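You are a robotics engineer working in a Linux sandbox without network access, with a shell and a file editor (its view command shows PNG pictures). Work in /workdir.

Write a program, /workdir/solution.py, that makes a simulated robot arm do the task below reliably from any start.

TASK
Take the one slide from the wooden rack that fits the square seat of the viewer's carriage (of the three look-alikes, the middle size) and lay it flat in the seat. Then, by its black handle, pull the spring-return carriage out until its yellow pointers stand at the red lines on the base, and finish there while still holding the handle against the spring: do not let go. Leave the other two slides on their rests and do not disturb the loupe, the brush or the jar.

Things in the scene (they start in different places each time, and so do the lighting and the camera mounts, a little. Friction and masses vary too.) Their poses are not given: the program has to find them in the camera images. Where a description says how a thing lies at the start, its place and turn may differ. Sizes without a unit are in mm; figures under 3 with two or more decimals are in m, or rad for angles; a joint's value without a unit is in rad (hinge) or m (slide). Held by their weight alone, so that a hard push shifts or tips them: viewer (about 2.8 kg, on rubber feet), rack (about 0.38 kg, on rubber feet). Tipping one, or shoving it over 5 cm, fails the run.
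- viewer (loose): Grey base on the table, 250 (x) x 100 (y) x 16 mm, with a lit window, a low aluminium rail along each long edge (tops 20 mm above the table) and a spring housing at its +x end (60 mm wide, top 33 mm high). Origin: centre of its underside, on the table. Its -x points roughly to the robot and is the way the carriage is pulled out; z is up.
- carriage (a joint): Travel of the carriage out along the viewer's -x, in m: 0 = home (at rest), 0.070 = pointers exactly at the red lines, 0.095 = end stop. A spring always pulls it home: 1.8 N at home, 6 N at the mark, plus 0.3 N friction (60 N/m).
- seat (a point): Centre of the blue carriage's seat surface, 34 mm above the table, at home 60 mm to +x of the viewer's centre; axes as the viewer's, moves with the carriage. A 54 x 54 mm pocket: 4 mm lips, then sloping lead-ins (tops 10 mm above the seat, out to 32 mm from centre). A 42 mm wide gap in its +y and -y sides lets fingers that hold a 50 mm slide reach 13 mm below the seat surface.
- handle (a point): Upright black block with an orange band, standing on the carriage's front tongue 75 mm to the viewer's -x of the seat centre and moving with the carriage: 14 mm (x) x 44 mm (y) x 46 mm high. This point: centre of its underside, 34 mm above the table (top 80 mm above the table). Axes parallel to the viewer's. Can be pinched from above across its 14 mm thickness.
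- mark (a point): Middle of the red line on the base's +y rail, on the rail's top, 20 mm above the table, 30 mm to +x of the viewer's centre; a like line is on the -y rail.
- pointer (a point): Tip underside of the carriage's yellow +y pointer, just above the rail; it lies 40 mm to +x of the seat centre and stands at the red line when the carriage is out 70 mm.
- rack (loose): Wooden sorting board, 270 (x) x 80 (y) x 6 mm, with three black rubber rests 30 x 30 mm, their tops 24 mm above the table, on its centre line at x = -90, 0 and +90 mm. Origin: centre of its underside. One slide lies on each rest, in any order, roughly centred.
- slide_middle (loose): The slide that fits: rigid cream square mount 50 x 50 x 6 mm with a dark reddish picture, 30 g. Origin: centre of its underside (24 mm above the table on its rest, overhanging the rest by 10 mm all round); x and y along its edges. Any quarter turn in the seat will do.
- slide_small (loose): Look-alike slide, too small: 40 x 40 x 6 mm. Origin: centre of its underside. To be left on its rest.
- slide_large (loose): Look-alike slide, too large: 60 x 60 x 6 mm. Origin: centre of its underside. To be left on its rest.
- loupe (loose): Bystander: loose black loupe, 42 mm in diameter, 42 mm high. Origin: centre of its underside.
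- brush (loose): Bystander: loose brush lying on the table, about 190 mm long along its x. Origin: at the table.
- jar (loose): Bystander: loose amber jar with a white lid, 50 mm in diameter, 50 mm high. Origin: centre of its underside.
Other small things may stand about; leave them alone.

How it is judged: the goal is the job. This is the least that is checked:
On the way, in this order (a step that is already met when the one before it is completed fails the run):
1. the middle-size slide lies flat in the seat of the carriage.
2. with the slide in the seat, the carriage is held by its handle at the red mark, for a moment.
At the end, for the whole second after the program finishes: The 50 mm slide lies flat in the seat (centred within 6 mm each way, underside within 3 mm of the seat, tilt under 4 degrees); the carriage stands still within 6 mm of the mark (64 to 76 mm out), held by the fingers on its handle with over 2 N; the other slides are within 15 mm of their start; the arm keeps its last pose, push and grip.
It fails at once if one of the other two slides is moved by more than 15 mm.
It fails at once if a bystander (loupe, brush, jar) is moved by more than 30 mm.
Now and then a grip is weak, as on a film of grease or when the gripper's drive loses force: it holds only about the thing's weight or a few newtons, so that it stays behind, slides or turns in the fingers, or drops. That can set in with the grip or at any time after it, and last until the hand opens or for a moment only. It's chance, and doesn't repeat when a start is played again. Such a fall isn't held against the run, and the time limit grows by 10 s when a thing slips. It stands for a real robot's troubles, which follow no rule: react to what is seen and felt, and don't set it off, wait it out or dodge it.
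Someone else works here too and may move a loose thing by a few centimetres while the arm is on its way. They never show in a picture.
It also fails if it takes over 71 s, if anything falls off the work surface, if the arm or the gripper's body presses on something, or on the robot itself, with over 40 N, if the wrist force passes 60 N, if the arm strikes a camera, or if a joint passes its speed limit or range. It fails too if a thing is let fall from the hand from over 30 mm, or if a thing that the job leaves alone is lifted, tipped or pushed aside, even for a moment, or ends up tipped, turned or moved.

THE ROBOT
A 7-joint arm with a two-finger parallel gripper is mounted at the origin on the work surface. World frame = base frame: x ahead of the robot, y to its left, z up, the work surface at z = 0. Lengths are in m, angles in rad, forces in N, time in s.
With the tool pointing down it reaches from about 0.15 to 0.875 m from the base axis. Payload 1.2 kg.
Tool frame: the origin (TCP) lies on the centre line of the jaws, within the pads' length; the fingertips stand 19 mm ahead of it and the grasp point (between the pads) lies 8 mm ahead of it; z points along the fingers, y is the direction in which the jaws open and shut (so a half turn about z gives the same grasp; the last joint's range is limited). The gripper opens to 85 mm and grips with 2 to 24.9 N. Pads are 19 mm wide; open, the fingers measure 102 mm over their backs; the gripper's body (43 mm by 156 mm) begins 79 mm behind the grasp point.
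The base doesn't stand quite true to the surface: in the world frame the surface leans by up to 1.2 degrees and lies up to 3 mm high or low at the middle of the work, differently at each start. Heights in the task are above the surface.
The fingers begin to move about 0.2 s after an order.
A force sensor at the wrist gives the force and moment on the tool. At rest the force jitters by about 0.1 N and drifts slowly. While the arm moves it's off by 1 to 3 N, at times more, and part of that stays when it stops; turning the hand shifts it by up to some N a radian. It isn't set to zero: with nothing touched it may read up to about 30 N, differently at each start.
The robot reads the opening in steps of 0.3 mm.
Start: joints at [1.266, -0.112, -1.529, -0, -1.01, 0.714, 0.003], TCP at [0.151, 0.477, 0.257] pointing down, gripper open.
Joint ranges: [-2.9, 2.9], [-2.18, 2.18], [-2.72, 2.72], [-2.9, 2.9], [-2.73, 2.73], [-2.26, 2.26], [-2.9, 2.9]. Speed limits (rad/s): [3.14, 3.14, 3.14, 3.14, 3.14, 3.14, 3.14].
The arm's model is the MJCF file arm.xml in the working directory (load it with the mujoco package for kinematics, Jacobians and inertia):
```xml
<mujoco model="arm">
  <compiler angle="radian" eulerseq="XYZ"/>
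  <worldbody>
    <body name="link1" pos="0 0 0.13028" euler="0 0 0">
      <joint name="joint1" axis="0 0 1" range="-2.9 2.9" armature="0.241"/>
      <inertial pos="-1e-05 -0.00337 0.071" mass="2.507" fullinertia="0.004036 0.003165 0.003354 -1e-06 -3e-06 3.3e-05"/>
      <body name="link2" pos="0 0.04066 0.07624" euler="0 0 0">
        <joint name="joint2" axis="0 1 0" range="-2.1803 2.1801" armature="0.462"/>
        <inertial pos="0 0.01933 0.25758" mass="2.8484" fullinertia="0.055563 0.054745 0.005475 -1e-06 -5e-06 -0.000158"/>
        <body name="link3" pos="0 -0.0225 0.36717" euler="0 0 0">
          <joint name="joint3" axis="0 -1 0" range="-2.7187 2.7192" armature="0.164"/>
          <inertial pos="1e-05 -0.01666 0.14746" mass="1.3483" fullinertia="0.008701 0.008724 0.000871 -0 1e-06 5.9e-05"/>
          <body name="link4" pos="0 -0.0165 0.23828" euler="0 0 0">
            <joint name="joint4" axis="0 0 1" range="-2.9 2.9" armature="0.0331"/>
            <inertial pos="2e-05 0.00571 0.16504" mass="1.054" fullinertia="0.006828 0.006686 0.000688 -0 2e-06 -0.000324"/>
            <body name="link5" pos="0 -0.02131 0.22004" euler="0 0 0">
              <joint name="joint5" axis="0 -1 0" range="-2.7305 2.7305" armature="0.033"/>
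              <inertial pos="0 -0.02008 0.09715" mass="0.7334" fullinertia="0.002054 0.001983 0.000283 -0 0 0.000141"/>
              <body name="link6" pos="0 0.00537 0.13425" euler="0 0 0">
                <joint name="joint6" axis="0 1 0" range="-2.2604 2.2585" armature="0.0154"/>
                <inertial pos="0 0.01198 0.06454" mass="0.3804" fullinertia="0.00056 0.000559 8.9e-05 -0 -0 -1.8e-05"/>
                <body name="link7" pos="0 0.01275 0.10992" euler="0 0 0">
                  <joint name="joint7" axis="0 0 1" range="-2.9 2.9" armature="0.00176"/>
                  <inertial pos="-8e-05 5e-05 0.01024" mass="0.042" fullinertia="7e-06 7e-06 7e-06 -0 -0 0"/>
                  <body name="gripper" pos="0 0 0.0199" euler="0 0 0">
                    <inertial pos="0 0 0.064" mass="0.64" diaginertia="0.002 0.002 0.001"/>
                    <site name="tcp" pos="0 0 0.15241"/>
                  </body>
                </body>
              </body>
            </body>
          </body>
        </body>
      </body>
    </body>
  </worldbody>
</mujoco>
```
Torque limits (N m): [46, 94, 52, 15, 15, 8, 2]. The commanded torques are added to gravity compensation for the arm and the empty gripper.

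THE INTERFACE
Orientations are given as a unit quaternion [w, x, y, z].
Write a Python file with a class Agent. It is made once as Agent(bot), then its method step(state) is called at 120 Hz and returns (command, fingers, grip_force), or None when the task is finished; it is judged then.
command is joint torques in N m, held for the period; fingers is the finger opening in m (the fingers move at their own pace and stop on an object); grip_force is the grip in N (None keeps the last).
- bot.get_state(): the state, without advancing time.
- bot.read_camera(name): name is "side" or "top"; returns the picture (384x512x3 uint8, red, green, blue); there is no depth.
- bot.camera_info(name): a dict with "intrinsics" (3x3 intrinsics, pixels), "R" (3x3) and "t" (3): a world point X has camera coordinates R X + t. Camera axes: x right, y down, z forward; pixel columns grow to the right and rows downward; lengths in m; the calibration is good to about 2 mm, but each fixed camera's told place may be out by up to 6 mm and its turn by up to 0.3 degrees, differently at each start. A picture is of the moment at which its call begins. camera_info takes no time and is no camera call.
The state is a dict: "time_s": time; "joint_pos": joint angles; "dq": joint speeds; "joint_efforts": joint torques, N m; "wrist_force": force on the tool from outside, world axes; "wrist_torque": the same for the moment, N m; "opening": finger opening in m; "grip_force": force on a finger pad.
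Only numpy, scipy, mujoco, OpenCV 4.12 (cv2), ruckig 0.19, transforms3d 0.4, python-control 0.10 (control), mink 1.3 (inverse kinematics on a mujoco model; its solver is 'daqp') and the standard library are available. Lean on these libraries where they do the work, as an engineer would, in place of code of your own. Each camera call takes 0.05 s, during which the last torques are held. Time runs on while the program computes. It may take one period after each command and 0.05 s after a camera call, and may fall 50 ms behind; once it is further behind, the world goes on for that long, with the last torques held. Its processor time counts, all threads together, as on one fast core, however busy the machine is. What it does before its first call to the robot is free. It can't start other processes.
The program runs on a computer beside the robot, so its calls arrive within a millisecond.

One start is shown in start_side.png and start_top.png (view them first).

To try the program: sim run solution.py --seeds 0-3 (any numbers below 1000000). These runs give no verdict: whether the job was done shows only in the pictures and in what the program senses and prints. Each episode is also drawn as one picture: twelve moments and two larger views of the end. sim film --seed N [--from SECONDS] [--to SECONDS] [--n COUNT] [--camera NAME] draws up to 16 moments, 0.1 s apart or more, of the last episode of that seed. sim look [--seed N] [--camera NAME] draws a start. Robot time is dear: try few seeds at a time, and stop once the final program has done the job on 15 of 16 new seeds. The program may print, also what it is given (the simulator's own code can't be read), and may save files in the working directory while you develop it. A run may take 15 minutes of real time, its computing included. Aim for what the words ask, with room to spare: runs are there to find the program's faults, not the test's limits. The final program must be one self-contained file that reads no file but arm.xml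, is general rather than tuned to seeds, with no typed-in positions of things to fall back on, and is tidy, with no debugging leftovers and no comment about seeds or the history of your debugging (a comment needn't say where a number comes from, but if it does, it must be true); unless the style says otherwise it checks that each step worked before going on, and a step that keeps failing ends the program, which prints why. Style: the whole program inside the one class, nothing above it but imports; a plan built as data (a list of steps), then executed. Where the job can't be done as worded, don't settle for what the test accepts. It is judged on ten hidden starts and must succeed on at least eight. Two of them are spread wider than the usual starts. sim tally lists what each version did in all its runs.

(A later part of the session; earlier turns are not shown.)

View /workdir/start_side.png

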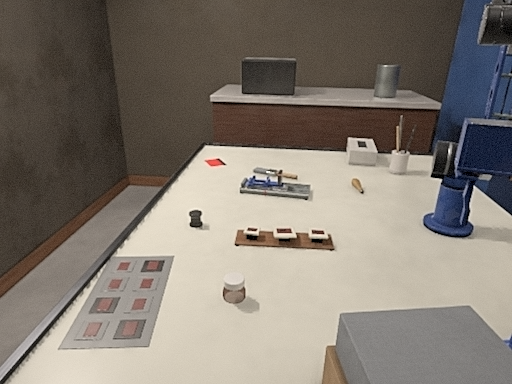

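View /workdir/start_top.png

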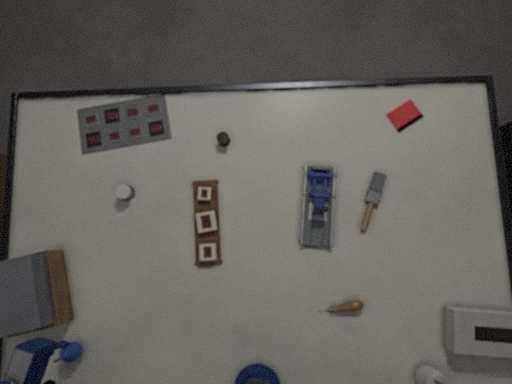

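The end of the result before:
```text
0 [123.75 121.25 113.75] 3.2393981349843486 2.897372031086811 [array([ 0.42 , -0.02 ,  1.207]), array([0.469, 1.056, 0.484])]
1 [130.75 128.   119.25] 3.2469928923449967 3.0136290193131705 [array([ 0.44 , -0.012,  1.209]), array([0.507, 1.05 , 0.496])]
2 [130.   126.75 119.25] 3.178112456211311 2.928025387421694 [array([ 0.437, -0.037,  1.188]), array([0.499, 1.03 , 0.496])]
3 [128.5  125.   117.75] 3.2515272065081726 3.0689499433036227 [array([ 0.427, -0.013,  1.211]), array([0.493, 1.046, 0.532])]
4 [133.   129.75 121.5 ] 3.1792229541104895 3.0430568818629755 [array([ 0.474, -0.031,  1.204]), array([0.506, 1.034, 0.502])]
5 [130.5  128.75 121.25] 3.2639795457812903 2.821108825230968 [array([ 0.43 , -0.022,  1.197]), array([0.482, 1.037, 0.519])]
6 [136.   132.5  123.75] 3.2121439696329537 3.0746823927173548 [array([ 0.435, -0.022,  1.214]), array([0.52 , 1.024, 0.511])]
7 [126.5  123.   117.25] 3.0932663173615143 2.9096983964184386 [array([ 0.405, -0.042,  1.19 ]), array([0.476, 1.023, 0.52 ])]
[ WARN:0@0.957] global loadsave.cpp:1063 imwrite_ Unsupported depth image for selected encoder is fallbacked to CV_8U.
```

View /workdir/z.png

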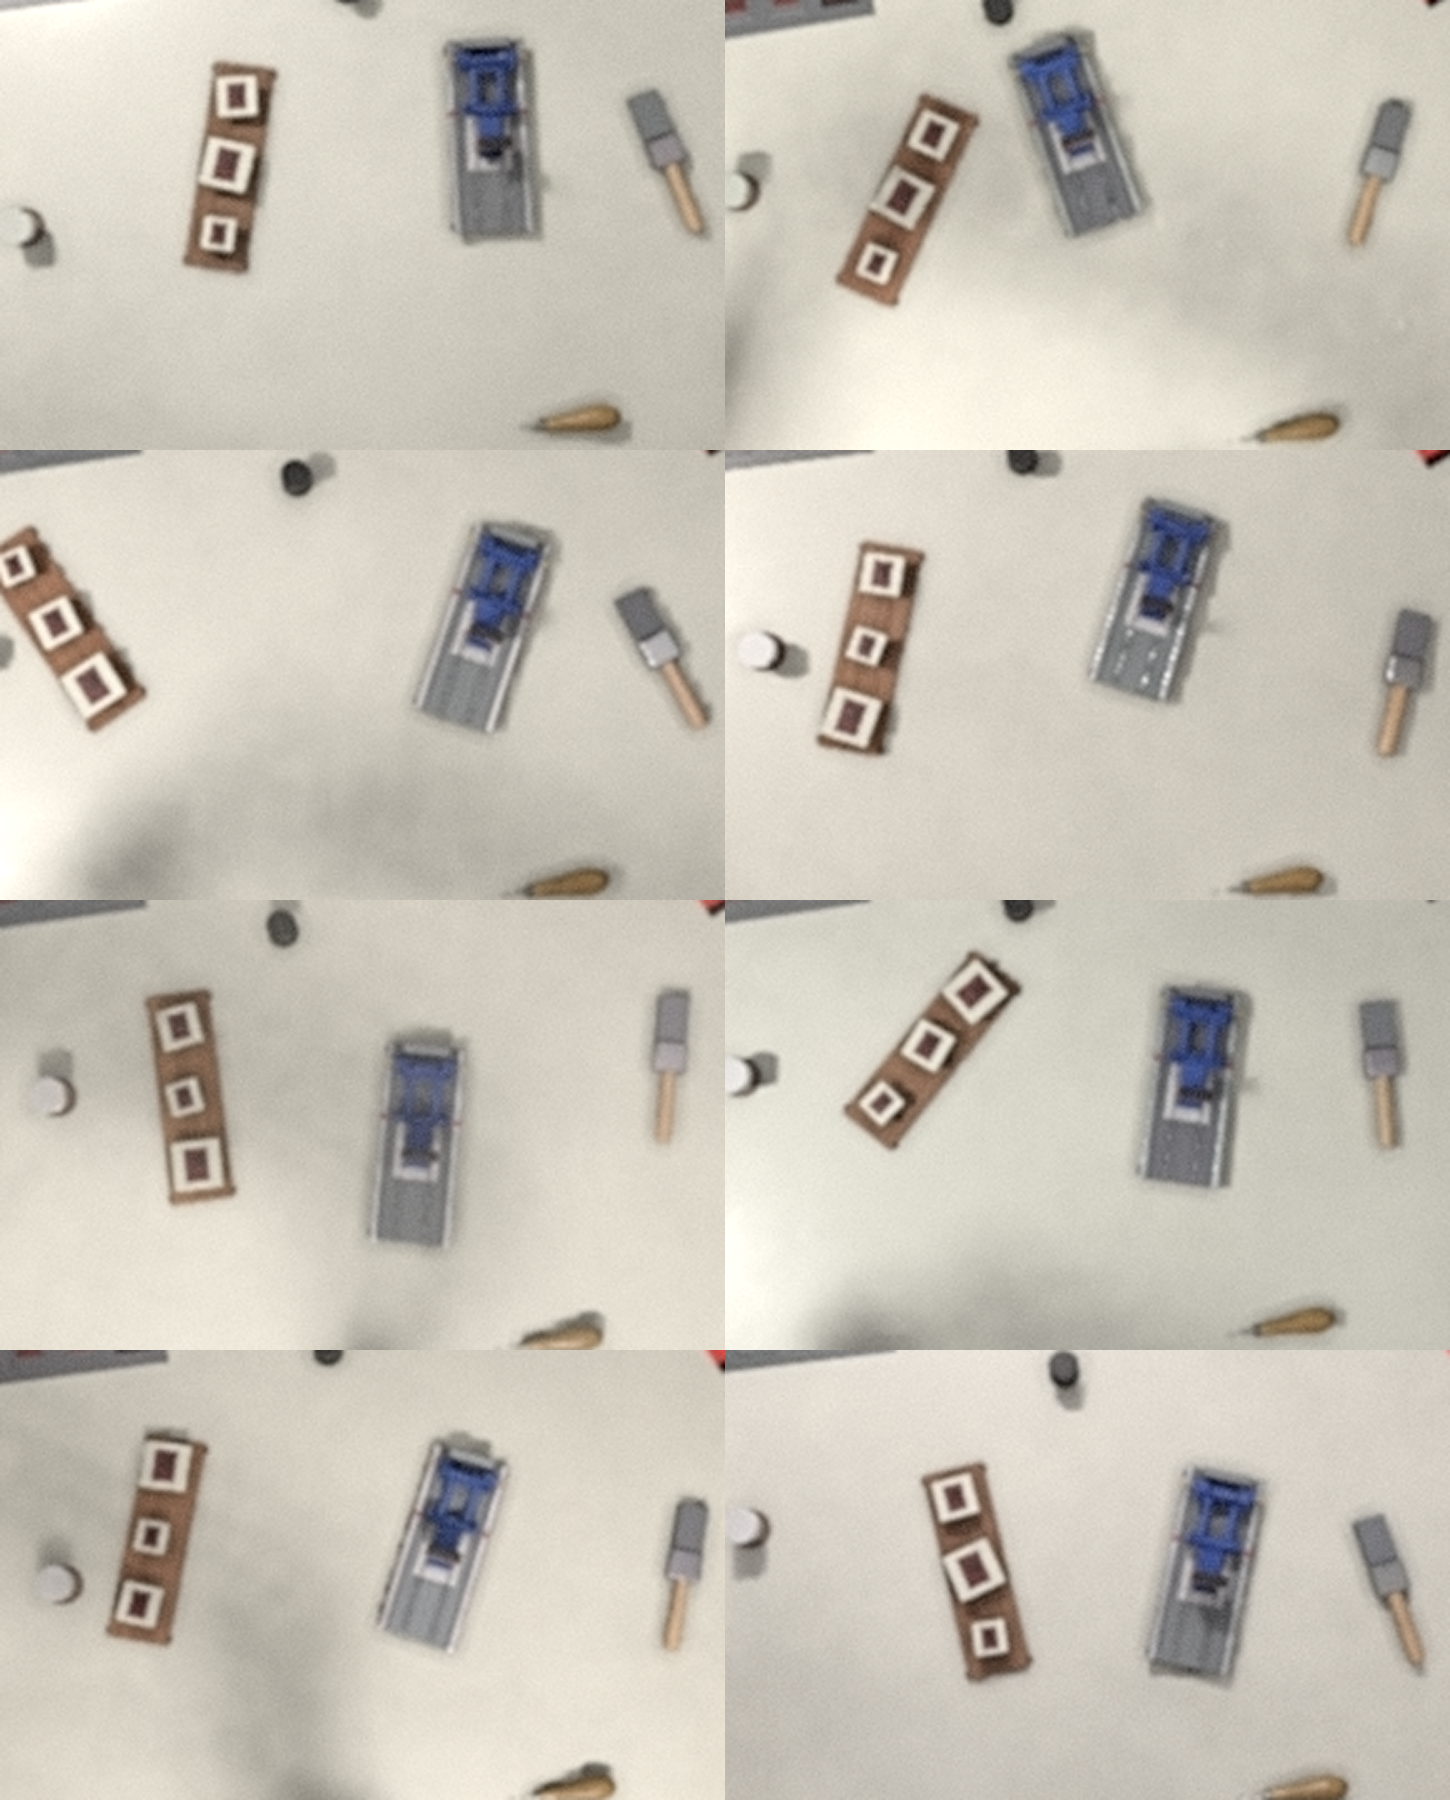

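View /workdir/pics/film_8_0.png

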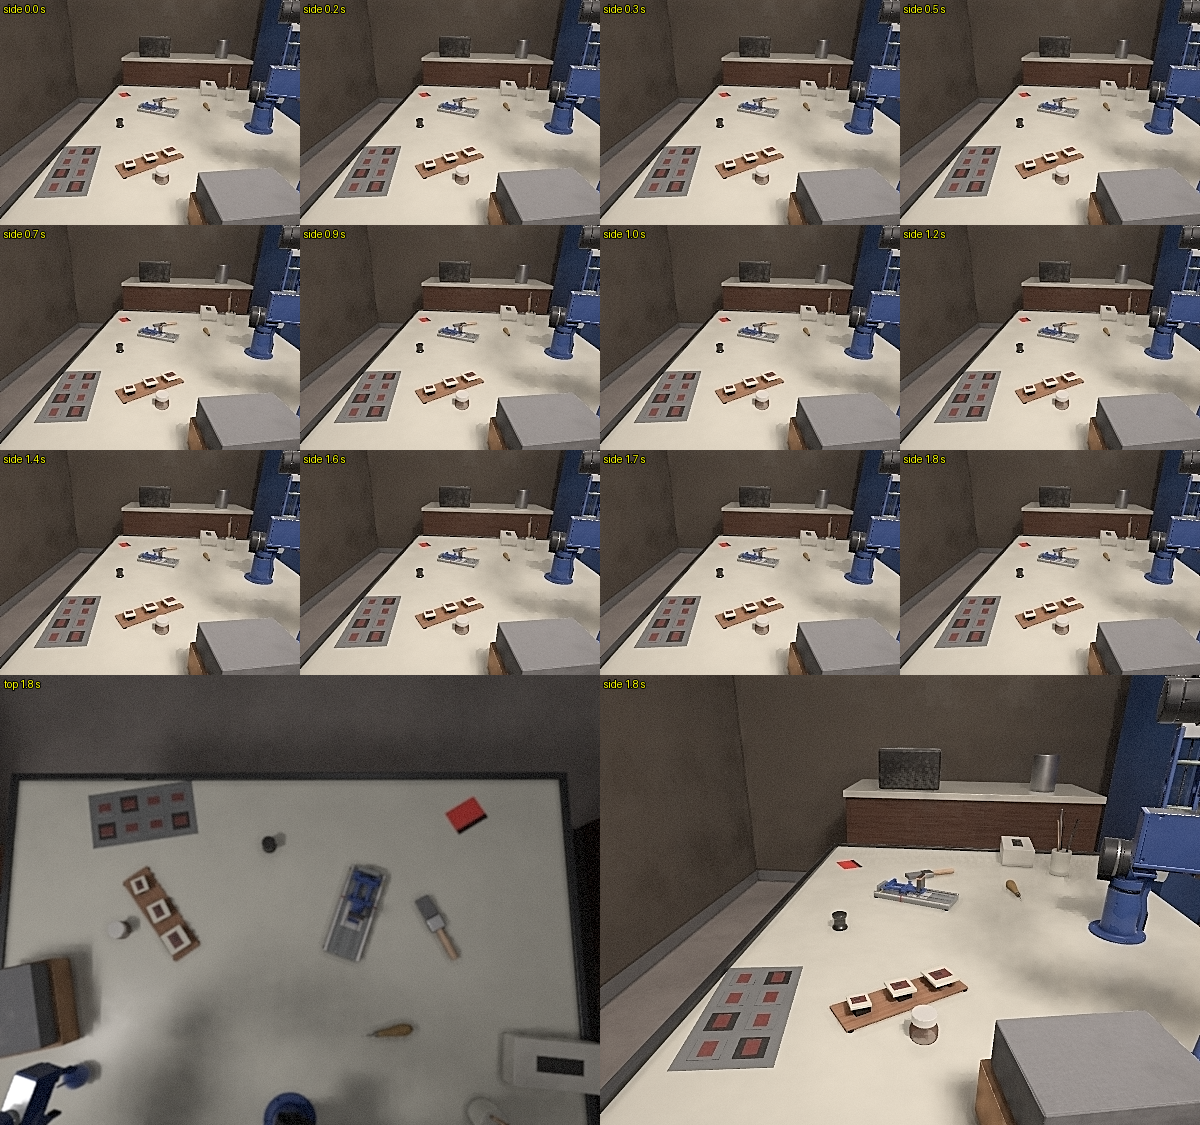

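```bash
cd /workdir; cat > v2.py <<'E'
import cv2,pickle,numpy as np
def rect(img,info,c,yaw,z,hx,hy,res):
    u,v=np.meshgrid(np.arange(-hx,hx+1e-9,res),np.arange(hy,-hy-1e-9,-res))
    X=np.stack([c[0]+u*np.cos(yaw)-v*np.sin(yaw),c[1]+u*np.sin(yaw)+v*np.cos(yaw),z+0*u],-1)
    p=(X@info['R'].T+info['t'])@info['intrinsics'].T; p=(p[...,:2]/p[...,2:]).astype('f4')
    return cv2.remap(img,p[...,0],p[...,1],cv2.INTER_CUBIC)
V=[];S=[];RR=[]
for i in range(8):
    d=pickle.load(open(f'data/cap{i:02d}.pkl','rb')); I=d['info']['top']
    t=np.mean(d['top'],0).astype('f4'); t/=np.median(t[150:300,100:400].reshape(-1,3),0)
    r=rect(t,I,(0.55,0),0,0.02,0.25,0.5,0.002)
    m=(r.min(2)<0.75).astype('u1'); m=cv2.morphologyEx(m,cv2.MORPH_CLOSE,np.ones((3,3)))
    cs,_=cv2.findContours(m,cv2.RETR_EXTERNAL,cv2.CHAIN_APPROX_NONE)
    for c in cs:
        (a,b),(w,h),an=cv2.minAreaRect(c)
        if w<h: w,h,an=h,w,an+90
        yaw=(-np.radians(an)+np.pi/2)%np.pi-np.pi/2
        ctr=(0.3+a*.002,0.5-b*.002)
        if 115<w<145 and 35<h<65:
            q=rect(t,I,ctr,yaw,0.02,0.15,0.07,0.0005)
            print(i,np.round(ctr,3),np.degrees(yaw).round(1),w*2,h*2)
            (V if q[...,2].mean()>q[...,0].mean() else RR).append(q)
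ref=V[0]
for it in range(2):
  A=[]
  for q in V:
    _,W=cv2.findTransformECC(ref.mean(2),q.mean(2),np.eye(2,3,dtype='f4'),cv2.MOTION_EUCLIDEAN)
    A.append(cv2.warpAffine(q,W,q.shape[1::-1],flags=cv2.INTER_LINEAR|cv2.WARP_INVERSE_MAP,borderMode=cv2.BORDER_REPLICATE))
  ref=np.mean(A,0)
big=cv2.resize(ref,None,fx=2,fy=2); big=big+1.0*(big-cv2.GaussianBlur(big,(0,0),14))
for k in range(0,1200,40): big[:8+10*(k%200==0),k]=0
for k in range(0,560,40): big[k,:8]=0
o=np.vstack([big,np.hstack(RR[:2]),np.hstack(RR[2:4]),np.hstack(V[2:4])])
cv2.imwrite('z.png',np.clip(o*200,0,255).astype('u1')[...,::-1])
print(ref[140,::20].round(2)); print(RR[0][140,::10].round(2))
E
python v2.py
```

View /workdir/z.png

```text
0 [ 0.578 -0.169] 3.1 265.3694763183594 121.25469970703125
0 [0.535 0.167] -6.1 268.6105041503906 88.20557403564453
1 [0.604 0.003] 16.8 261.8234558105469 117.13478088378906
1 [0.521 0.219] -24.9 269.64080810546875 87.72071838378906
2 [ 0.551 -0.188] -15.6 268.1717529296875 116.70354461669922
2 [0.552 0.353] 35.2 269.022705078125 88.52086639404297
3 [ 0.587 -0.122] -15.9 256.8642272949219 123.0750503540039
3 [0.518 0.246] -10.1 269.0245056152344 94.39678955078125
4 [ 0.476 -0.1  ] -4.4 272.7327575683594 105.07420349121094
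4 [0.525 0.192] 8.3 270.96710205078125 89.67642211914062
4 [0.764 0.378] -90.0 244.0 72.0
5 [ 0.525 -0.16 ] -8.5 257.45806884765625 118.56455993652344
5 [0.577 0.172] -38.8 271.340576171875 85.57825469970703
6 [ 0.537 -0.112] -17.1 270.5589904785156 106.75316619873047
6 [0.536 0.258] -8.9 278.2434997558594 88.27372741699219
6 [0.764 0.377] -90.0 245.99996948242188 71.99998474121094
7 [ 0.485 -0.155] -10.1 265.72509765625 110.46684265136719
7 [0.482 0.135] 15.9 272.79803466796875 86.26242065429688
[[0.88 0.89 0.89]
 [0.85 0.86 0.86]
 [0.74 0.75 0.76]
 [0.56 0.57 0.6 ]
 [0.59 0.6  0.65]
 [0.59 0.6  0.65]
 [0.61 0.63 0.67]
 [0.59 0.61 0.65]
 [0.6  0.61 0.66]
 [0.6  0.61 0.65]
 [0.62 0.62 0.67]
 [0.76 0.76 0.82]
 [0.58 0.6  0.69]
 [0.36 0.37 0.46]
 [0.35 0.35 0.42]
 [0.3  0.31 0.44]
 [0.34 0.37 0.58]
 [0.35 0.38 0.62]
 [0.32 0.37 0.59]
 [0.35 0.39 0.57]
 [0.46 0.48 0.6 ]
 [0.46 0.48 0.56]
 [0.44 0.44 0.53]
 [0.35 0.36 0.51]
 [0.33 0.36 0.56]
 [0.28 0.31 0.48]
 [0.4  0.42 0.52]
 [0.55 0.57 0.61]
 [0.72 0.72 0.74]
 [0.91 0.92 0.92]
 [0.99 1.   1.  ]]
[[1.04 1.04 1.04]
 [1.02 1.02 1.01]
 [0.98 0.96 0.96]
 [0.84 0.8  0.78]
 [0.64 0.55 0.51]
 [0.58 0.46 0.42]
 [0.49 0.39 0.33]
 [0.28 0.19 0.13]
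 [0.5  0.44 0.4 ]
 [0.95 0.91 0.91]
 [0.77 0.71 0.7 ]
 [0.46 0.37 0.34]
 [0.44 0.35 0.33]
 [0.43 0.34 0.32]
 [0.45 0.37 0.35]
 [0.74 0.67 0.66]
 [1.05 1.   0.99]
 [0.8  0.72 0.68]
 [0.57 0.46 0.39]
 [0.65 0.52 0.45]
 [0.68 0.55 0.48]
 [0.65 0.52 0.46]
 [0.51 0.4  0.33]
 [0.26 0.18 0.12]
 [0.77 0.74 0.71]
 [1.12 1.1  1.1 ]
 [0.92 0.86 0.86]
 [0.52 0.42 0.4 ]
 [0.47 0.35 0.33]
 [0.47 0.35 0.34]
 [0.41 0.3  0.29]
 [0.41 0.31 0.31]
 [0.39 0.29 0.28]
 [0.41 0.31 0.29]
 [0.71 0.64 0.63]
 [1.12 1.07 1.07]
 [1.05 1.   0.98]
 [0.66 0.57 0.51]
 [0.66 0.53 0.46]
 [0.7  0.56 0.5 ]
 [0.62 0.5  0.43]
 [0.42 0.31 0.24]
 [0.28 0.2  0.14]
 [0.64 0.6  0.56]
 [1.09 1.06 1.06]
 [1.   0.95 0.95]
 [0.57 0.48 0.46]
 [0.45 0.34 0.32]
 [0.5  0.4  0.39]
 [0.53 0.45 0.43]
 [0.57 0.49 0.47]
 [0.68 0.62 0.6 ]
 [0.92 0.87 0.86]
 [1.14 1.1  1.1 ]
 [0.9  0.83 0.8 ]
 [0.59 0.5  0.44]
 [0.65 0.57 0.51]
 [0.91 0.86 0.83]
 [1.08 1.06 1.05]
 [1.1  1.09 1.09]
 [1.1  1.1  1.1 ]]
```

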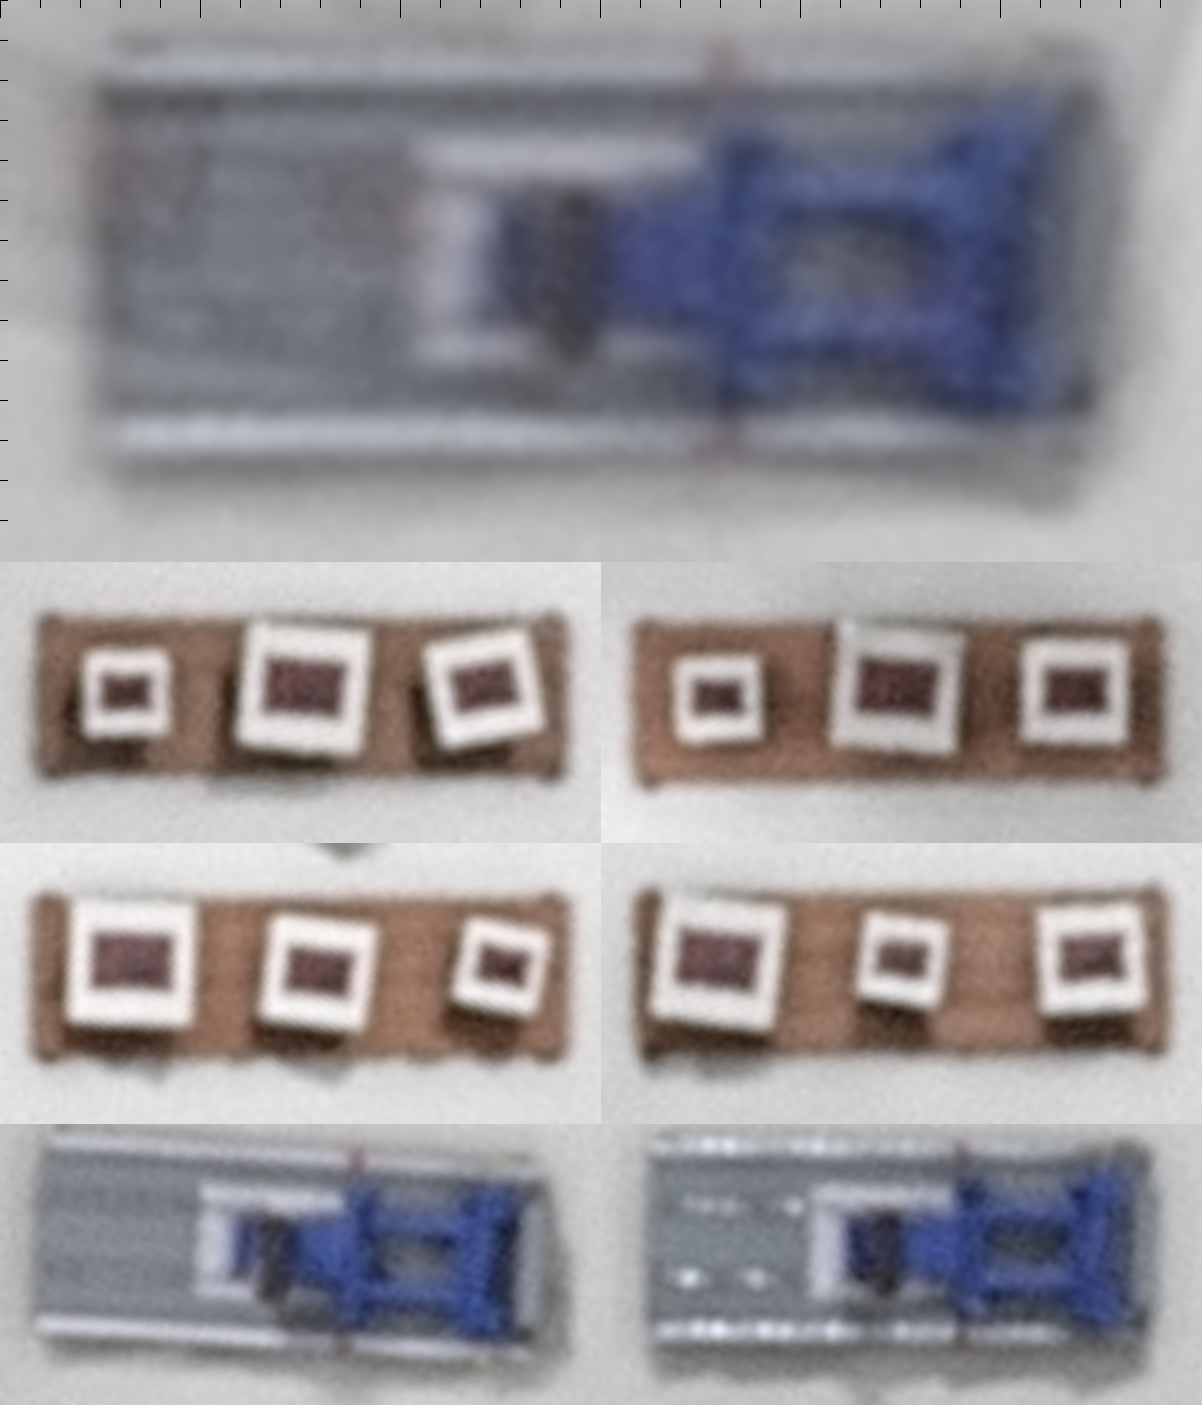

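```bash
cd /workdir; cat > vis.py <<'E'
import cv2, numpy as np
from scipy.optimize import least_squares
from scipy.special import expit
class V:
    # Top faces, lowest first: (colour class, x0, x1, y0, y1, height), mm in the viewer's frame.
    BASE_FACES = [
        ("base", -125, 125, -50, 50, 16), ("window", -45, 25, -28, 28, 16),
        ("rail+", -125, 125, 42, 50, 20), ("rail-", -125, 125, -50, -42, 20),
        ("mark", 28, 32, 42, 50, 20), ("mark", 28, 32, -50, -42, 20),
        ("housing", 113, 125, -30, 30, 33)]
    CARRIAGE_FACES = [
        ("blue", -27, 30, -17, 17, 34), ("blue", 30, 90, -23, 23, 34), ("hole", 43, 77, -11, 11, 34),
        ("blue", 28, 38, -35, 35, 38), ("blue", 82, 106, -37, 37, 36),
        ("handle", -22, -8, -22, 22, 45), ("handle", -22, -8, -22, 22, 62), ("handle", -22, -8, -22, 22, 80)]
    @staticmethod
    def rot(a):
        return np.array([[np.cos(a), -np.sin(a)], [np.sin(a), np.cos(a)]])
    def project(s,cam,X):
        c=s.cams[cam]; p=(np.asarray(X)@c['R'].T+c['t'])@c['intrinsics'].T
        return p[...,:2]/p[...,2:]
    def on_plane(s,px,z):
        c=s.cams['top']; o=-c['R'].T@c['t']
        d=np.c_[np.atleast_2d(px),np.ones(len(np.atleast_2d(px)))]@np.linalg.inv(c['intrinsics']).T@c['R']
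        return o[:2]+d[:,:2]/d[:,2:]*(z-o[2])
    def prep(s,img):
        img=img.astype('f4')
        h,w=img.shape[:2]
        s.pixels=np.stack(np.meshgrid(np.arange(w),np.arange(h)),-1).reshape(-1,2)
        s.ground=s.on_plane(s.pixels,0.025)
        s.area=((abs(s.ground[:,0]-0.53)<0.3)&(abs(s.ground[:,1])<0.55)).reshape(h,w)
        img/=np.median(img[s.area],0)
        small=cv2.resize(img.mean(2),None,fx=.25,fy=.25,interpolation=cv2.INTER_AREA)
        light=cv2.blur(cv2.morphologyEx(small,cv2.MORPH_CLOSE,np.ones((13,13))),(7,7))
        s.img=img/cv2.resize(light,(w,h))[...,None]
    def fit(s,faces,starts,half,z):
        p0=np.mean(starts,0)
        for rnd in range(2):
            loc=(s.ground-p0[:2])@s.rot(p0[2]) if rnd else None
            ...
    def residual_fn(s,faces,pose,half):
        near=np.flatnonzero(np.all(abs((s.ground-pose[:2])@s.rot(pose[2]))<half,1))
        px=s.pixels[near]; Y=s.img.reshape(-1,3)[near]
        a=s.on_plane(px,0).astype('f4'); b=(s.on_plane(px,1)-a).astype('f4')
        W=np.eye(3)*2.5-1.5/3
        def f(p,full=False):
            R=s.rot(p[2]).astype('f4'); A=((a-p[:2].astype('f4'))@R).T*1000; B=(b@R).T
            F=faces(p); names=list(dict.fromkeys(['table']+[x[0] for x in F]))
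            C=np.zeros((len(names),len(a)),'f4'); C[0]=1
            for n,x0,x1,y0,y1,z in F:
                u,v=A+B*np.float32(z)
                m=(np.tanh((u-x0)/s.BL)-np.tanh((u-x1)/s.BL))*(np.tanh((v-y0)/s.BL)-np.tanh((v-y1)/s.BL))/4
                C*=1-m; C[names.index(n)]+=m
            C=C.astype(float)
            col=np.linalg.solve(C@C.T+1e-3*np.eye(len(C)),C@Y)
            r=((C.T@col-Y)@W).ravel()
            return (r,dict(zip(names,col))) if full else r
        return f
    BL=3.5
    def refine(s,faces,p,half):
        for _ in range(2):
            f=s.residual_fn(faces,p,half); sc=np.array([.001,.001,.02,.001])[:len(p)]
            p=p+sc*(least_squares(lambda d:f(p+sc*(d-1)),np.ones(len(p)),diff_step=0.05,method='lm',xtol=0.01,ftol=1e-3,max_nfev=30).x-1)
        r,col=f(p,True)
        return p,r.std(),col
    def viewer(s):
        blue=(s.img[...,2]-s.img[...,0]>0.14)&s.area
        n,lab,st,cen=cv2.connectedComponentsWithStats(cv2.morphologyEx(blue.astype('u1'),cv2.MORPH_CLOSE,np.ones((5,5))))
        k=1+np.argmax(st[1:,4]); P=s.on_plane(np.argwhere(lab==k)[:,::-1],0.034)
        c=P.mean(0); ax=np.linalg.eigh(np.cov(P.T))[1][:,1]; ax*=np.sign(ax@c)
        p0=np.r_[c-0.055*ax,np.arctan2(ax[1],ax[0])]
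        p,r,col=s.refine(lambda p:s.BASE_FACES+s.CARRIAGE_FACES,p0,(0.12,0.05))
        return p0,p,r,col,st[k,4]
    def slides(s):
        lum=s.img.mean(2); seeds=[]
        for th in (0.55,0.7):
            n,lab,st,cen=cv2.connectedComponentsWithStats((lum<th).astype('u1'),connectivity=4)
            for k in range(1,n):
                if not (20<st[k,4]<170 and s.area[int(cen[k,1]),int(cen[k,0])]): continue
                px=np.argwhere(lab==k)[:,::-1]; col=s.img[px[:,1],px[:,0]].mean(0)
                P=s.on_plane(px,0.03); c=P.mean(0)
                ev,vec=np.linalg.eigh(np.cov(P.T))
                if col[0]<1.1*col[2] or ev[1]>5*ev[0] or any(np.linalg.norm(c-q[:2])<0.015 for q in seeds): continue
                seeds.append(np.r_[c,np.arctan2(vec[1,1],vec[0,1]),np.sqrt(12*ev[1])/0.68])
        def faces(p):
            h=500*p[3]
            return [('board',-999,999,-999,999,30)][:0]+[('mount',-h,h,-h,h,30),('picture',-.68*h,.68*h,-.46*h,.46*h,30)]
        return [(q,)+s.refine(faces,q,(q[3]/2+0.006,)*2) for q in seeds]
if __name__=='__main__':
    import pickle,time
    np.set_printoptions(precision=3,suppress=True,linewidth=200)
    O=[]
    for i in range(8):
        d=pickle.load(open(f'data/cap{i:02d}.pkl','rb')); s=V(); s.cams=d['info']
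        for fr in (d['top'][:2],d['top'][2:]):
            t0=time.process_time(); s.prep(np.mean(fr,0)); t1=time.process_time(); v=s.viewer(); t2=time.process_time(); sl=s.slides(); t3=time.process_time()
            u=[1000,1000,57.3,1000]
            print(i,v[0]*u[:3],v[1]*u[:3],round(v[2],3),v[3]['blue'],v[4],np.array([t1-t0,t2-t1,t3-t2]))
            for q,p,r,c in sl: print('     ',q*u,p*u,round(r,3),c['mount'],c['picture'])
        im=np.clip(cv2.resize(s.img,None,fx=4,fy=4,interpolation=cv2.INTER_CUBIC)*210,0,255).astype('u1')
        def dr(p,F):
            for n,x0,x1,y0,y1,z in F:
                P=np.array([[x0,y0],[x1,y0],[x1,y1],[x0,y1]])/1000@s.rot(p[2]).T+p[:2]
                cv2.polylines(im,[np.round((s.project('top',np.c_[P,[z/1000]*4])+.5)*4-.5).astype('i4')],True,(0,255,0))
        dr(v[1],s.BASE_FACES+s.CARRIAGE_FACES)
        for q,p,r,c in sl: h=p[3]*500; dr(p,[(0,-h,h,-h,h,30)])
        O.append(im[560:1120,450:1450])
    cv2.imwrite('z.png',np.vstack([np.hstack(O[i:i+2]) for i in range(0,6,2)])[...,::-1])
E
OMP_NUM_THREADS=1 python vis.py
```

View /workdir/z.png

```text
0 [ 586.075 -161.689    3.368] [ 579.919 -161.788    3.045] 0.104 [0.26  0.321 0.553] 584 [0.062 0.082 0.116]
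      [ 625.699  163.106 -176.92    42.162] [ 625.931  163.806 -175.303   50.091] 0.041 [1.126 1.105 1.104] [0.436 0.337 0.325]
      [536.519 173.017 167.762  52.189] [537.05  173.027 168.705  60.36 ] 0.04 [1.089 1.074 1.07 ] [0.433 0.322 0.314]
      [448.988 179.533 172.294  31.526] [449.109 179.802 174.68   39.227] 0.043 [1.129 1.105 1.106] [0.375 0.282 0.26 ]
0 [ 585.76  -161.843    3.58 ] [ 579.704 -161.841    3.048] 0.104 [0.261 0.321 0.552] 576 [0.048 0.084 0.113]
      [ 625.699  163.106 -176.92    42.162] [ 625.88   163.762 -175.393   50.242] 0.042 [1.126 1.107 1.105] [0.437 0.337 0.324]
      [536.211 172.966 171.294  53.342] [537.042 173.053 168.603  60.704] 0.04 [1.087 1.072 1.069] [0.441 0.332 0.324]
      [448.988 179.533 172.294  31.526] [449.136 179.839 174.824  39.36 ] 0.042 [1.135 1.111 1.113] [0.371 0.275 0.256]
1 [603.696   6.315  18.981] [598.911   5.457  17.838] 0.086 [0.282 0.363 0.644] 657 [0.035 0.064 0.175]
      [787.823 378.28   99.089  48.618] [787.078 378.686  98.615  46.884] 0.031 [0.658 0.642 0.689] [0.533 0.359 0.37 ]
      [777.241 445.836  95.698  49.288] [777.192 446.315  99.508  46.194] 0.03 [0.641 0.627 0.672] [0.493 0.327 0.337]
      [601.844 185.915 155.633  42.373] [601.325 186.238 154.639  49.279] 0.046 [1.063 1.045 1.042] [0.356 0.257 0.239]
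      [521.906 225.021 154.777  56.112] [521.52  225.396 150.13   60.594] 0.061 [0.973 0.958 0.952] [0.38  0.272 0.26 ]
      [438.952 257.41  148.359  32.715] [438.863 257.846 157.163  39.68 ] 0.049 [1.144 1.117 1.117] [0.386 0.294 0.273]
1 [600.958   5.209  19.459] [598.948   5.405  17.815] 0.086 [0.281 0.362 0.645] 680 [0.039 0.063 0.164]
      [787.337 378.854 107.269  48.132] [786.93  378.526  97.77   47.694] 0.031 [0.662 0.648 0.699] [0.536 0.364 0.377]
      [776.877 446.305  94.419  51.276] [777.263 446.466  98.041  45.92 ] 0.032 [0.639 0.624 0.672] [0.49  0.324 0.336]
      [601.216 186.201 154.619  43.29 ] [601.277 186.27  154.451  49.596] 0.048 [1.07  1.051 1.052] [0.365 0.263 0.247]
      [521.998 225.427 153.173  55.968] [521.528 225.45  149.909  60.633] 0.062 [0.977 0.961 0.958] [0.386 0.278 0.267]
      [439.169 257.831 155.619  32.679] [438.861 257.758 157.165  39.715] 0.047 [1.142 1.115 1.121] [0.389 0.297 0.278]
2 [ 546.707 -178.357  -18.988] [ 547.832 -178.695  -19.717] 0.098 [0.252 0.321 0.575] 691 [0.037 0.056 0.176]
      [801.916 374.044  96.982  53.724] [801.325 373.98   99.614  47.044] 0.028 [0.599 0.584 0.622] [0.477 0.312 0.318]
      [792.214 442.075  97.751  57.616] [791.514 442.272  98.765  49.012] 0.029 [0.588 0.577 0.615] [0.5   0.337 0.346]
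      [ 627.916  414.257 -156.278   31.812] [ 628.193  414.503 -156.074   40.305] 0.046 [1.143 1.119 1.118] [0.4   0.306 0.289]
      [ 556.028  359.51  -152.031   43.364] [ 555.611  359.668 -152.183   50.853] 0.041 [1.128 1.111 1.108] [0.439 0.335 0.324]
      [509.576 441.477 175.996  65.801] [513.933 437.25  196.907  51.479] 0.105 [0.748 0.744 0.747] [0.382 0.359 0.342]
      [ 476.868  310.634 -144.321   54.126] [ 476.751  310.713 -146.953   62.026] 0.045 [1.081 1.07  1.068] [0.477 0.373 0.37 ]
2 [ 547.108 -178.085  -19.638] [ 547.813 -178.67   -19.718] 0.098 [0.254 0.323 0.578] 690 [0.031 0.049 0.148]
      [800.692 373.651  97.111  56.972] [801.037 374.018  99.418  48.053] 0.029 [0.6   0.59  0.628] [0.481 0.316 0.328]
      [792.55  441.011 106.761  60.664] [791.63  442.505  99.945  48.496] 0.03 [0.586 0.575 0.613] [0.5   0.336 0.344]
      [ 627.916  414.257 -156.278   31.812] [ 628.213  414.479 -156.184   40.246] 0.047 [1.141 1.117 1.116] [0.392 0.298 0.28 ]
      [ 555.65   359.367 -149.735   43.291] [ 555.588  359.647 -152.24    50.916] 0.041 [1.126 1.109 1.107] [0.438 0.336 0.325]
      [ 476.976  310.423 -146.64    54.836] [ 476.694  310.748 -146.964   61.962] 0.048 [1.079 1.069 1.066] [0.477 0.372 0.369]
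3 [ 588.045 -112.317  -16.302] [ 587.785 -111.434  -17.261] 0.118 [0.264 0.329 0.592] 689 [0.03  0.052 0.14 ]
      [801.17  373.839  93.573  44.774] [801.707 374.604  95.201  49.5  ] 0.036 [0.707 0.691 0.73 ] [0.587 0.441 0.458]
      [791.849 443.85   98.253  46.268] [791.681 443.401 100.168  50.218] 0.028 [0.669 0.655 0.691] [0.583 0.451 0.468]
      [613.241 238.914 171.005  41.333] [612.792 239.591 173.239  49.908] 0.048 [1.122 1.104 1.103] [0.454 0.36  0.352]
      [520.775 255.047 159.216  31.906] [520.418 255.34  162.219  40.113] 0.045 [1.153 1.129 1.133] [0.444 0.358 0.346]
      [430.079 270.455 163.363  54.714] [430.279 270.916 162.524  61.918] 0.048 [1.078 1.064 1.061] [0.471 0.363 0.36 ]
3 [ 588.727 -113.212  -15.777] [ 587.801 -111.228  -17.111] 0.114 [0.269 0.332 0.595] 679 [0.033 0.073 0.184]
      [801.186 374.447  92.316  43.689] [801.669 374.516  96.677  49.072] 0.031 [0.703 0.685 0.724] [0.581 0.435 0.45 ]
      [791.484 443.768  95.534  47.125] [791.812 443.448  99.015  51.101] 0.025 [0.668 0.656 0.692] [0.581 0.449 0.467]
      [612.825 239.359 169.793  41.857] [612.849 239.625 173.096  49.946] 0.04 [1.12  1.102 1.101] [0.455 0.359 0.351]
      [546.797 238.006  79.318  48.665] [548.493 245.059  68.892  43.979] 0.173 [0.84  0.734 0.69 ] [0.646 0.513 0.445]
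      [520.568 255.372 164.007  31.458] [520.402 255.296 161.997  39.841] 0.042 [1.149 1.127 1.131] [0.443 0.356 0.344]
      [430.67  270.426 163.861  53.084] [430.215 270.793 162.754  61.386] 0.044 [1.078 1.063 1.062] [0.468 0.36  0.358]
4 [ 471.452 -100.76    -4.765] [466.749 -99.88   -4.585] 0.065 [0.388 0.423 0.596] 477 [0.038 0.072 0.159]
      [790.267 369.661  98.086  51.434] [790.108 369.58   99.469  48.297] 0.031 [0.626 0.618 0.659] [0.518 0.374 0.385]
      [780.108 438.355  99.896  55.515] [779.897 437.613  99.159  48.318] 0.035 [0.6   0.595 0.637] [0.476 0.334 0.345]
      [ 611.139  205.643 -163.287   42.041] [ 610.672  205.592 -163.543   49.506] 0.045 [1.054 1.037 1.028] [0.448 0.362 0.345]
      [ 521.178  196.467 -163.371   31.612] [ 520.675  196.399 -163.016   39.572] 0.04 [1.078 1.055 1.049] [0.423 0.342 0.322]
      [ 436.771  178.264 -172.48    53.454] [ 436.271  178.14  -172.548   60.75 ] 0.037 [1.049 1.033 1.023] [0.477 0.374 0.363]
4 [ 471.98  -101.002   -4.253] [466.799 -99.846  -4.588] 0.064 [0.387 0.422 0.594] 470 [0.043 0.059 0.157]
      [791.031 369.912  96.752  49.151] [790.355 369.855  97.68   47.265] 0.031 [0.623 0.613 0.655] [0.51  0.367 0.376]
      [779.846 437.381 102.532  52.626] [779.976 437.429 100.412  47.529] 0.035 [0.6   0.591 0.633] [0.473 0.33  0.34 ]
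      [ 611.25   206.235 -165.925   41.561] [ 610.593  205.627 -163.645   49.373] 0.044 [1.048 1.029 1.022] [0.445 0.358 0.342]
      [ 521.584  196.581 -172.167   31.446] [ 520.741  196.447 -162.938   39.29 ] 0.039 [1.069 1.047 1.04 ] [0.417 0.34  0.32 ]
      [ 436.971  178.573 -173.093   53.361] [ 436.296  178.143 -172.616   60.642] 0.037 [1.047 1.03  1.021] [0.472 0.369 0.357]
5 [ 520.095 -152.961   -8.105] [ 522.337 -152.39    -9.232] 0.095 [0.261 0.334 0.613] 725 [0.045 0.072 0.19 ]
      [794.838 370.328  97.133  56.625] [794.81  371.195  97.192  47.584] 0.029 [0.615 0.596 0.631] [0.502 0.343 0.354]
      [785.657 438.574  97.048  58.505] [785.146 439.305  97.095  48.999] 0.028 [0.597 0.581 0.613] [0.501 0.342 0.353]
      [646.728 120.623 133.454  53.285] [646.563 120.838 131.138  60.012] 0.049 [1.088 1.069 1.065] [0.423 0.306 0.298]
      [578.455 178.89  149.896  41.225] [578.518 179.064 149.     49.185] 0.037 [1.125 1.105 1.104] [0.411 0.307 0.296]
      [506.857 237.28  129.374  31.731] [506.546 237.122 134.566  39.905] 0.038 [1.137 1.11  1.115] [0.424 0.336 0.323]
      [ 234.067 -303.395  117.731   49.379] [ 232.947 -291.015  102.245   77.485] 0.103 [0.957 0.958 0.965] [0.677 0.577 0.449]
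5 [ 520.172 -153.027   -8.066] [ 522.329 -152.408   -9.187] 0.095 [0.261 0.334 0.614] 724 [0.038 0.077 0.247]
      [ 809.836 -449.563  160.609   40.937] [ 809.842 -484.548  121.194  110.271] 0.053 [0.367 0.13  0.128] [1.055 0.341 0.336]
      [795.535 371.356 105.294  55.039] [794.558 371.475  94.708  47.973] 0.027 [0.617 0.599 0.633] [0.508 0.35  0.36 ]
      [785.59  438.778  97.143  57.169] [785.197 439.314  96.764  49.218] 0.028 [0.596 0.579 0.613] [0.503 0.347 0.357]
      [646.827 120.554 136.398  51.336] [646.553 120.732 131.237  59.731] 0.046 [1.091 1.072 1.069] [0.42  0.302 0.294]
      [578.619 178.629 147.043  42.035] [578.499 179.098 149.166  49.451] 0.039 [1.131 1.111 1.111] [0.415 0.31  0.301]
      [507.124 237.29  137.286  32.078] [506.556 237.148 135.073  40.622] 0.042 [1.144 1.117 1.12 ] [0.44  0.355 0.344]
      [ 232.186 -301.927  119.955   57.476] [ 232.426 -287.974  101.343   81.086] 0.118 [0.955 0.953 0.956] [0.69  0.592 0.469]
6 [ 528.36  -111.981  -18.472] [ 525.209 -111.675  -16.636] 0.097 [0.249 0.308 0.519] 589 [0.033 0.074 0.171]
      [790.325 367.923  99.927  53.378] [789.331 368.202  98.937  48.293] 0.032 [0.599 0.582 0.63 ] [0.517 0.374 0.391]
      [777.412 438.353 115.407  76.216] [779.119 435.61   96.002  49.383] 0.106 [0.561 0.546 0.593] [0.485 0.339 0.351]
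      [624.043 250.942 168.893  53.518] [624.023 250.428 173.833  59.894] 0.055 [1.067 1.056 1.051] [0.415 0.297 0.286]
      [532.409 263.962 178.598  32.571] [532.149 263.823 170.768  38.708] 0.044 [1.067 1.042 1.041] [0.322 0.224 0.203]
      [446.189 275.974 167.942  44.176] [445.71  275.863 167.862  49.473] 0.049 [1.094 1.078 1.077] [0.366 0.255 0.238]
6 [ 528.628 -111.307  -19.434] [ 525.195 -111.634  -16.625] 0.096 [0.25  0.309 0.521] 586 [0.033 0.082 0.124]
      [789.593 368.192  93.798  54.373] [789.181 368.077  98.21   48.773] 0.032 [0.595 0.579 0.627] [0.517 0.377 0.394]
      [623.693 250.46  170.844  52.268] [624.038 250.403 173.809  59.312] 0.051 [1.066 1.055 1.05 ] [0.408 0.288 0.276]
      [532.491 263.953 169.361  32.24 ] [532.114 263.857 170.773  38.729] 0.042 [1.07  1.044 1.043] [0.326 0.23  0.206]
      [446.571 275.77  164.384  43.444] [445.736 275.885 168.094  49.13 ] 0.049 [1.088 1.073 1.072] [0.361 0.249 0.233]
7 [ 495.979 -155.497  -10.067] [ 491.79  -153.916  -10.932] 0.104 [0.263 0.331 0.602] 701 [0.033 0.072 0.18 ]
      [ 816.86  -455.654  137.291   41.22 ] [ 809.384 -477.463  121.099   50.87 ] 0.051 [1.008 0.325 0.32 ] [1.064 0.335 0.33 ]
      [790.565 374.7    95.475  51.65 ] [791.456 373.426  97.491  50.892] 0.038 [0.632 0.631 0.665] [0.571 0.432 0.448]
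      [779.466 444.608 107.605  66.612] [781.794 441.236  98.299  48.951] 0.043 [0.602 0.598 0.631] [0.51  0.365 0.376]
      [ 574.243  165.836 -161.318   42.656] [ 574.521  165.995 -162.766   49.804] 0.039 [1.108 1.092 1.089] [0.404 0.3   0.291]
      [ 483.503  137.848 -156.153   53.656] [ 483.861  137.952 -152.961   60.574] 0.038 [1.079 1.066 1.061] [0.413 0.295 0.29 ]
      [ 399.323  114.373 -161.066   32.166] [ 400.153  114.115 -169.378   39.005] 0.04 [1.143 1.123 1.122] [0.357 0.258 0.244]
7 [ 495.685 -155.462  -10.141] [ 491.703 -153.889  -10.914] 0.103 [0.263 0.331 0.602] 699 [0.032 0.076 0.152]
      [790.412 374.337  97.995  49.341] [791.231 373.447  98.111  49.376] 0.039 [0.631 0.627 0.661] [0.565 0.424 0.44 ]
      [781.078 442.057  97.957  54.273] [781.75  441.099  98.709  49.349] 0.04 [0.603 0.599 0.632] [0.509 0.365 0.378]
      [ 574.44   166.046 -162.23    43.522] [ 574.524  165.984 -162.958   49.876] 0.039 [1.109 1.093 1.089] [0.408 0.304 0.297]
      [ 483.723  137.996 -152.937   53.428] [ 483.901  137.944 -152.899   60.462] 0.037 [1.078 1.065 1.06 ] [0.416 0.298 0.293]
      [ 399.229  114.119 -157.761   32.107] [ 400.166  114.127 -169.284   39.273] 0.038 [1.144 1.124 1.124] [0.362 0.261 0.248]
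```

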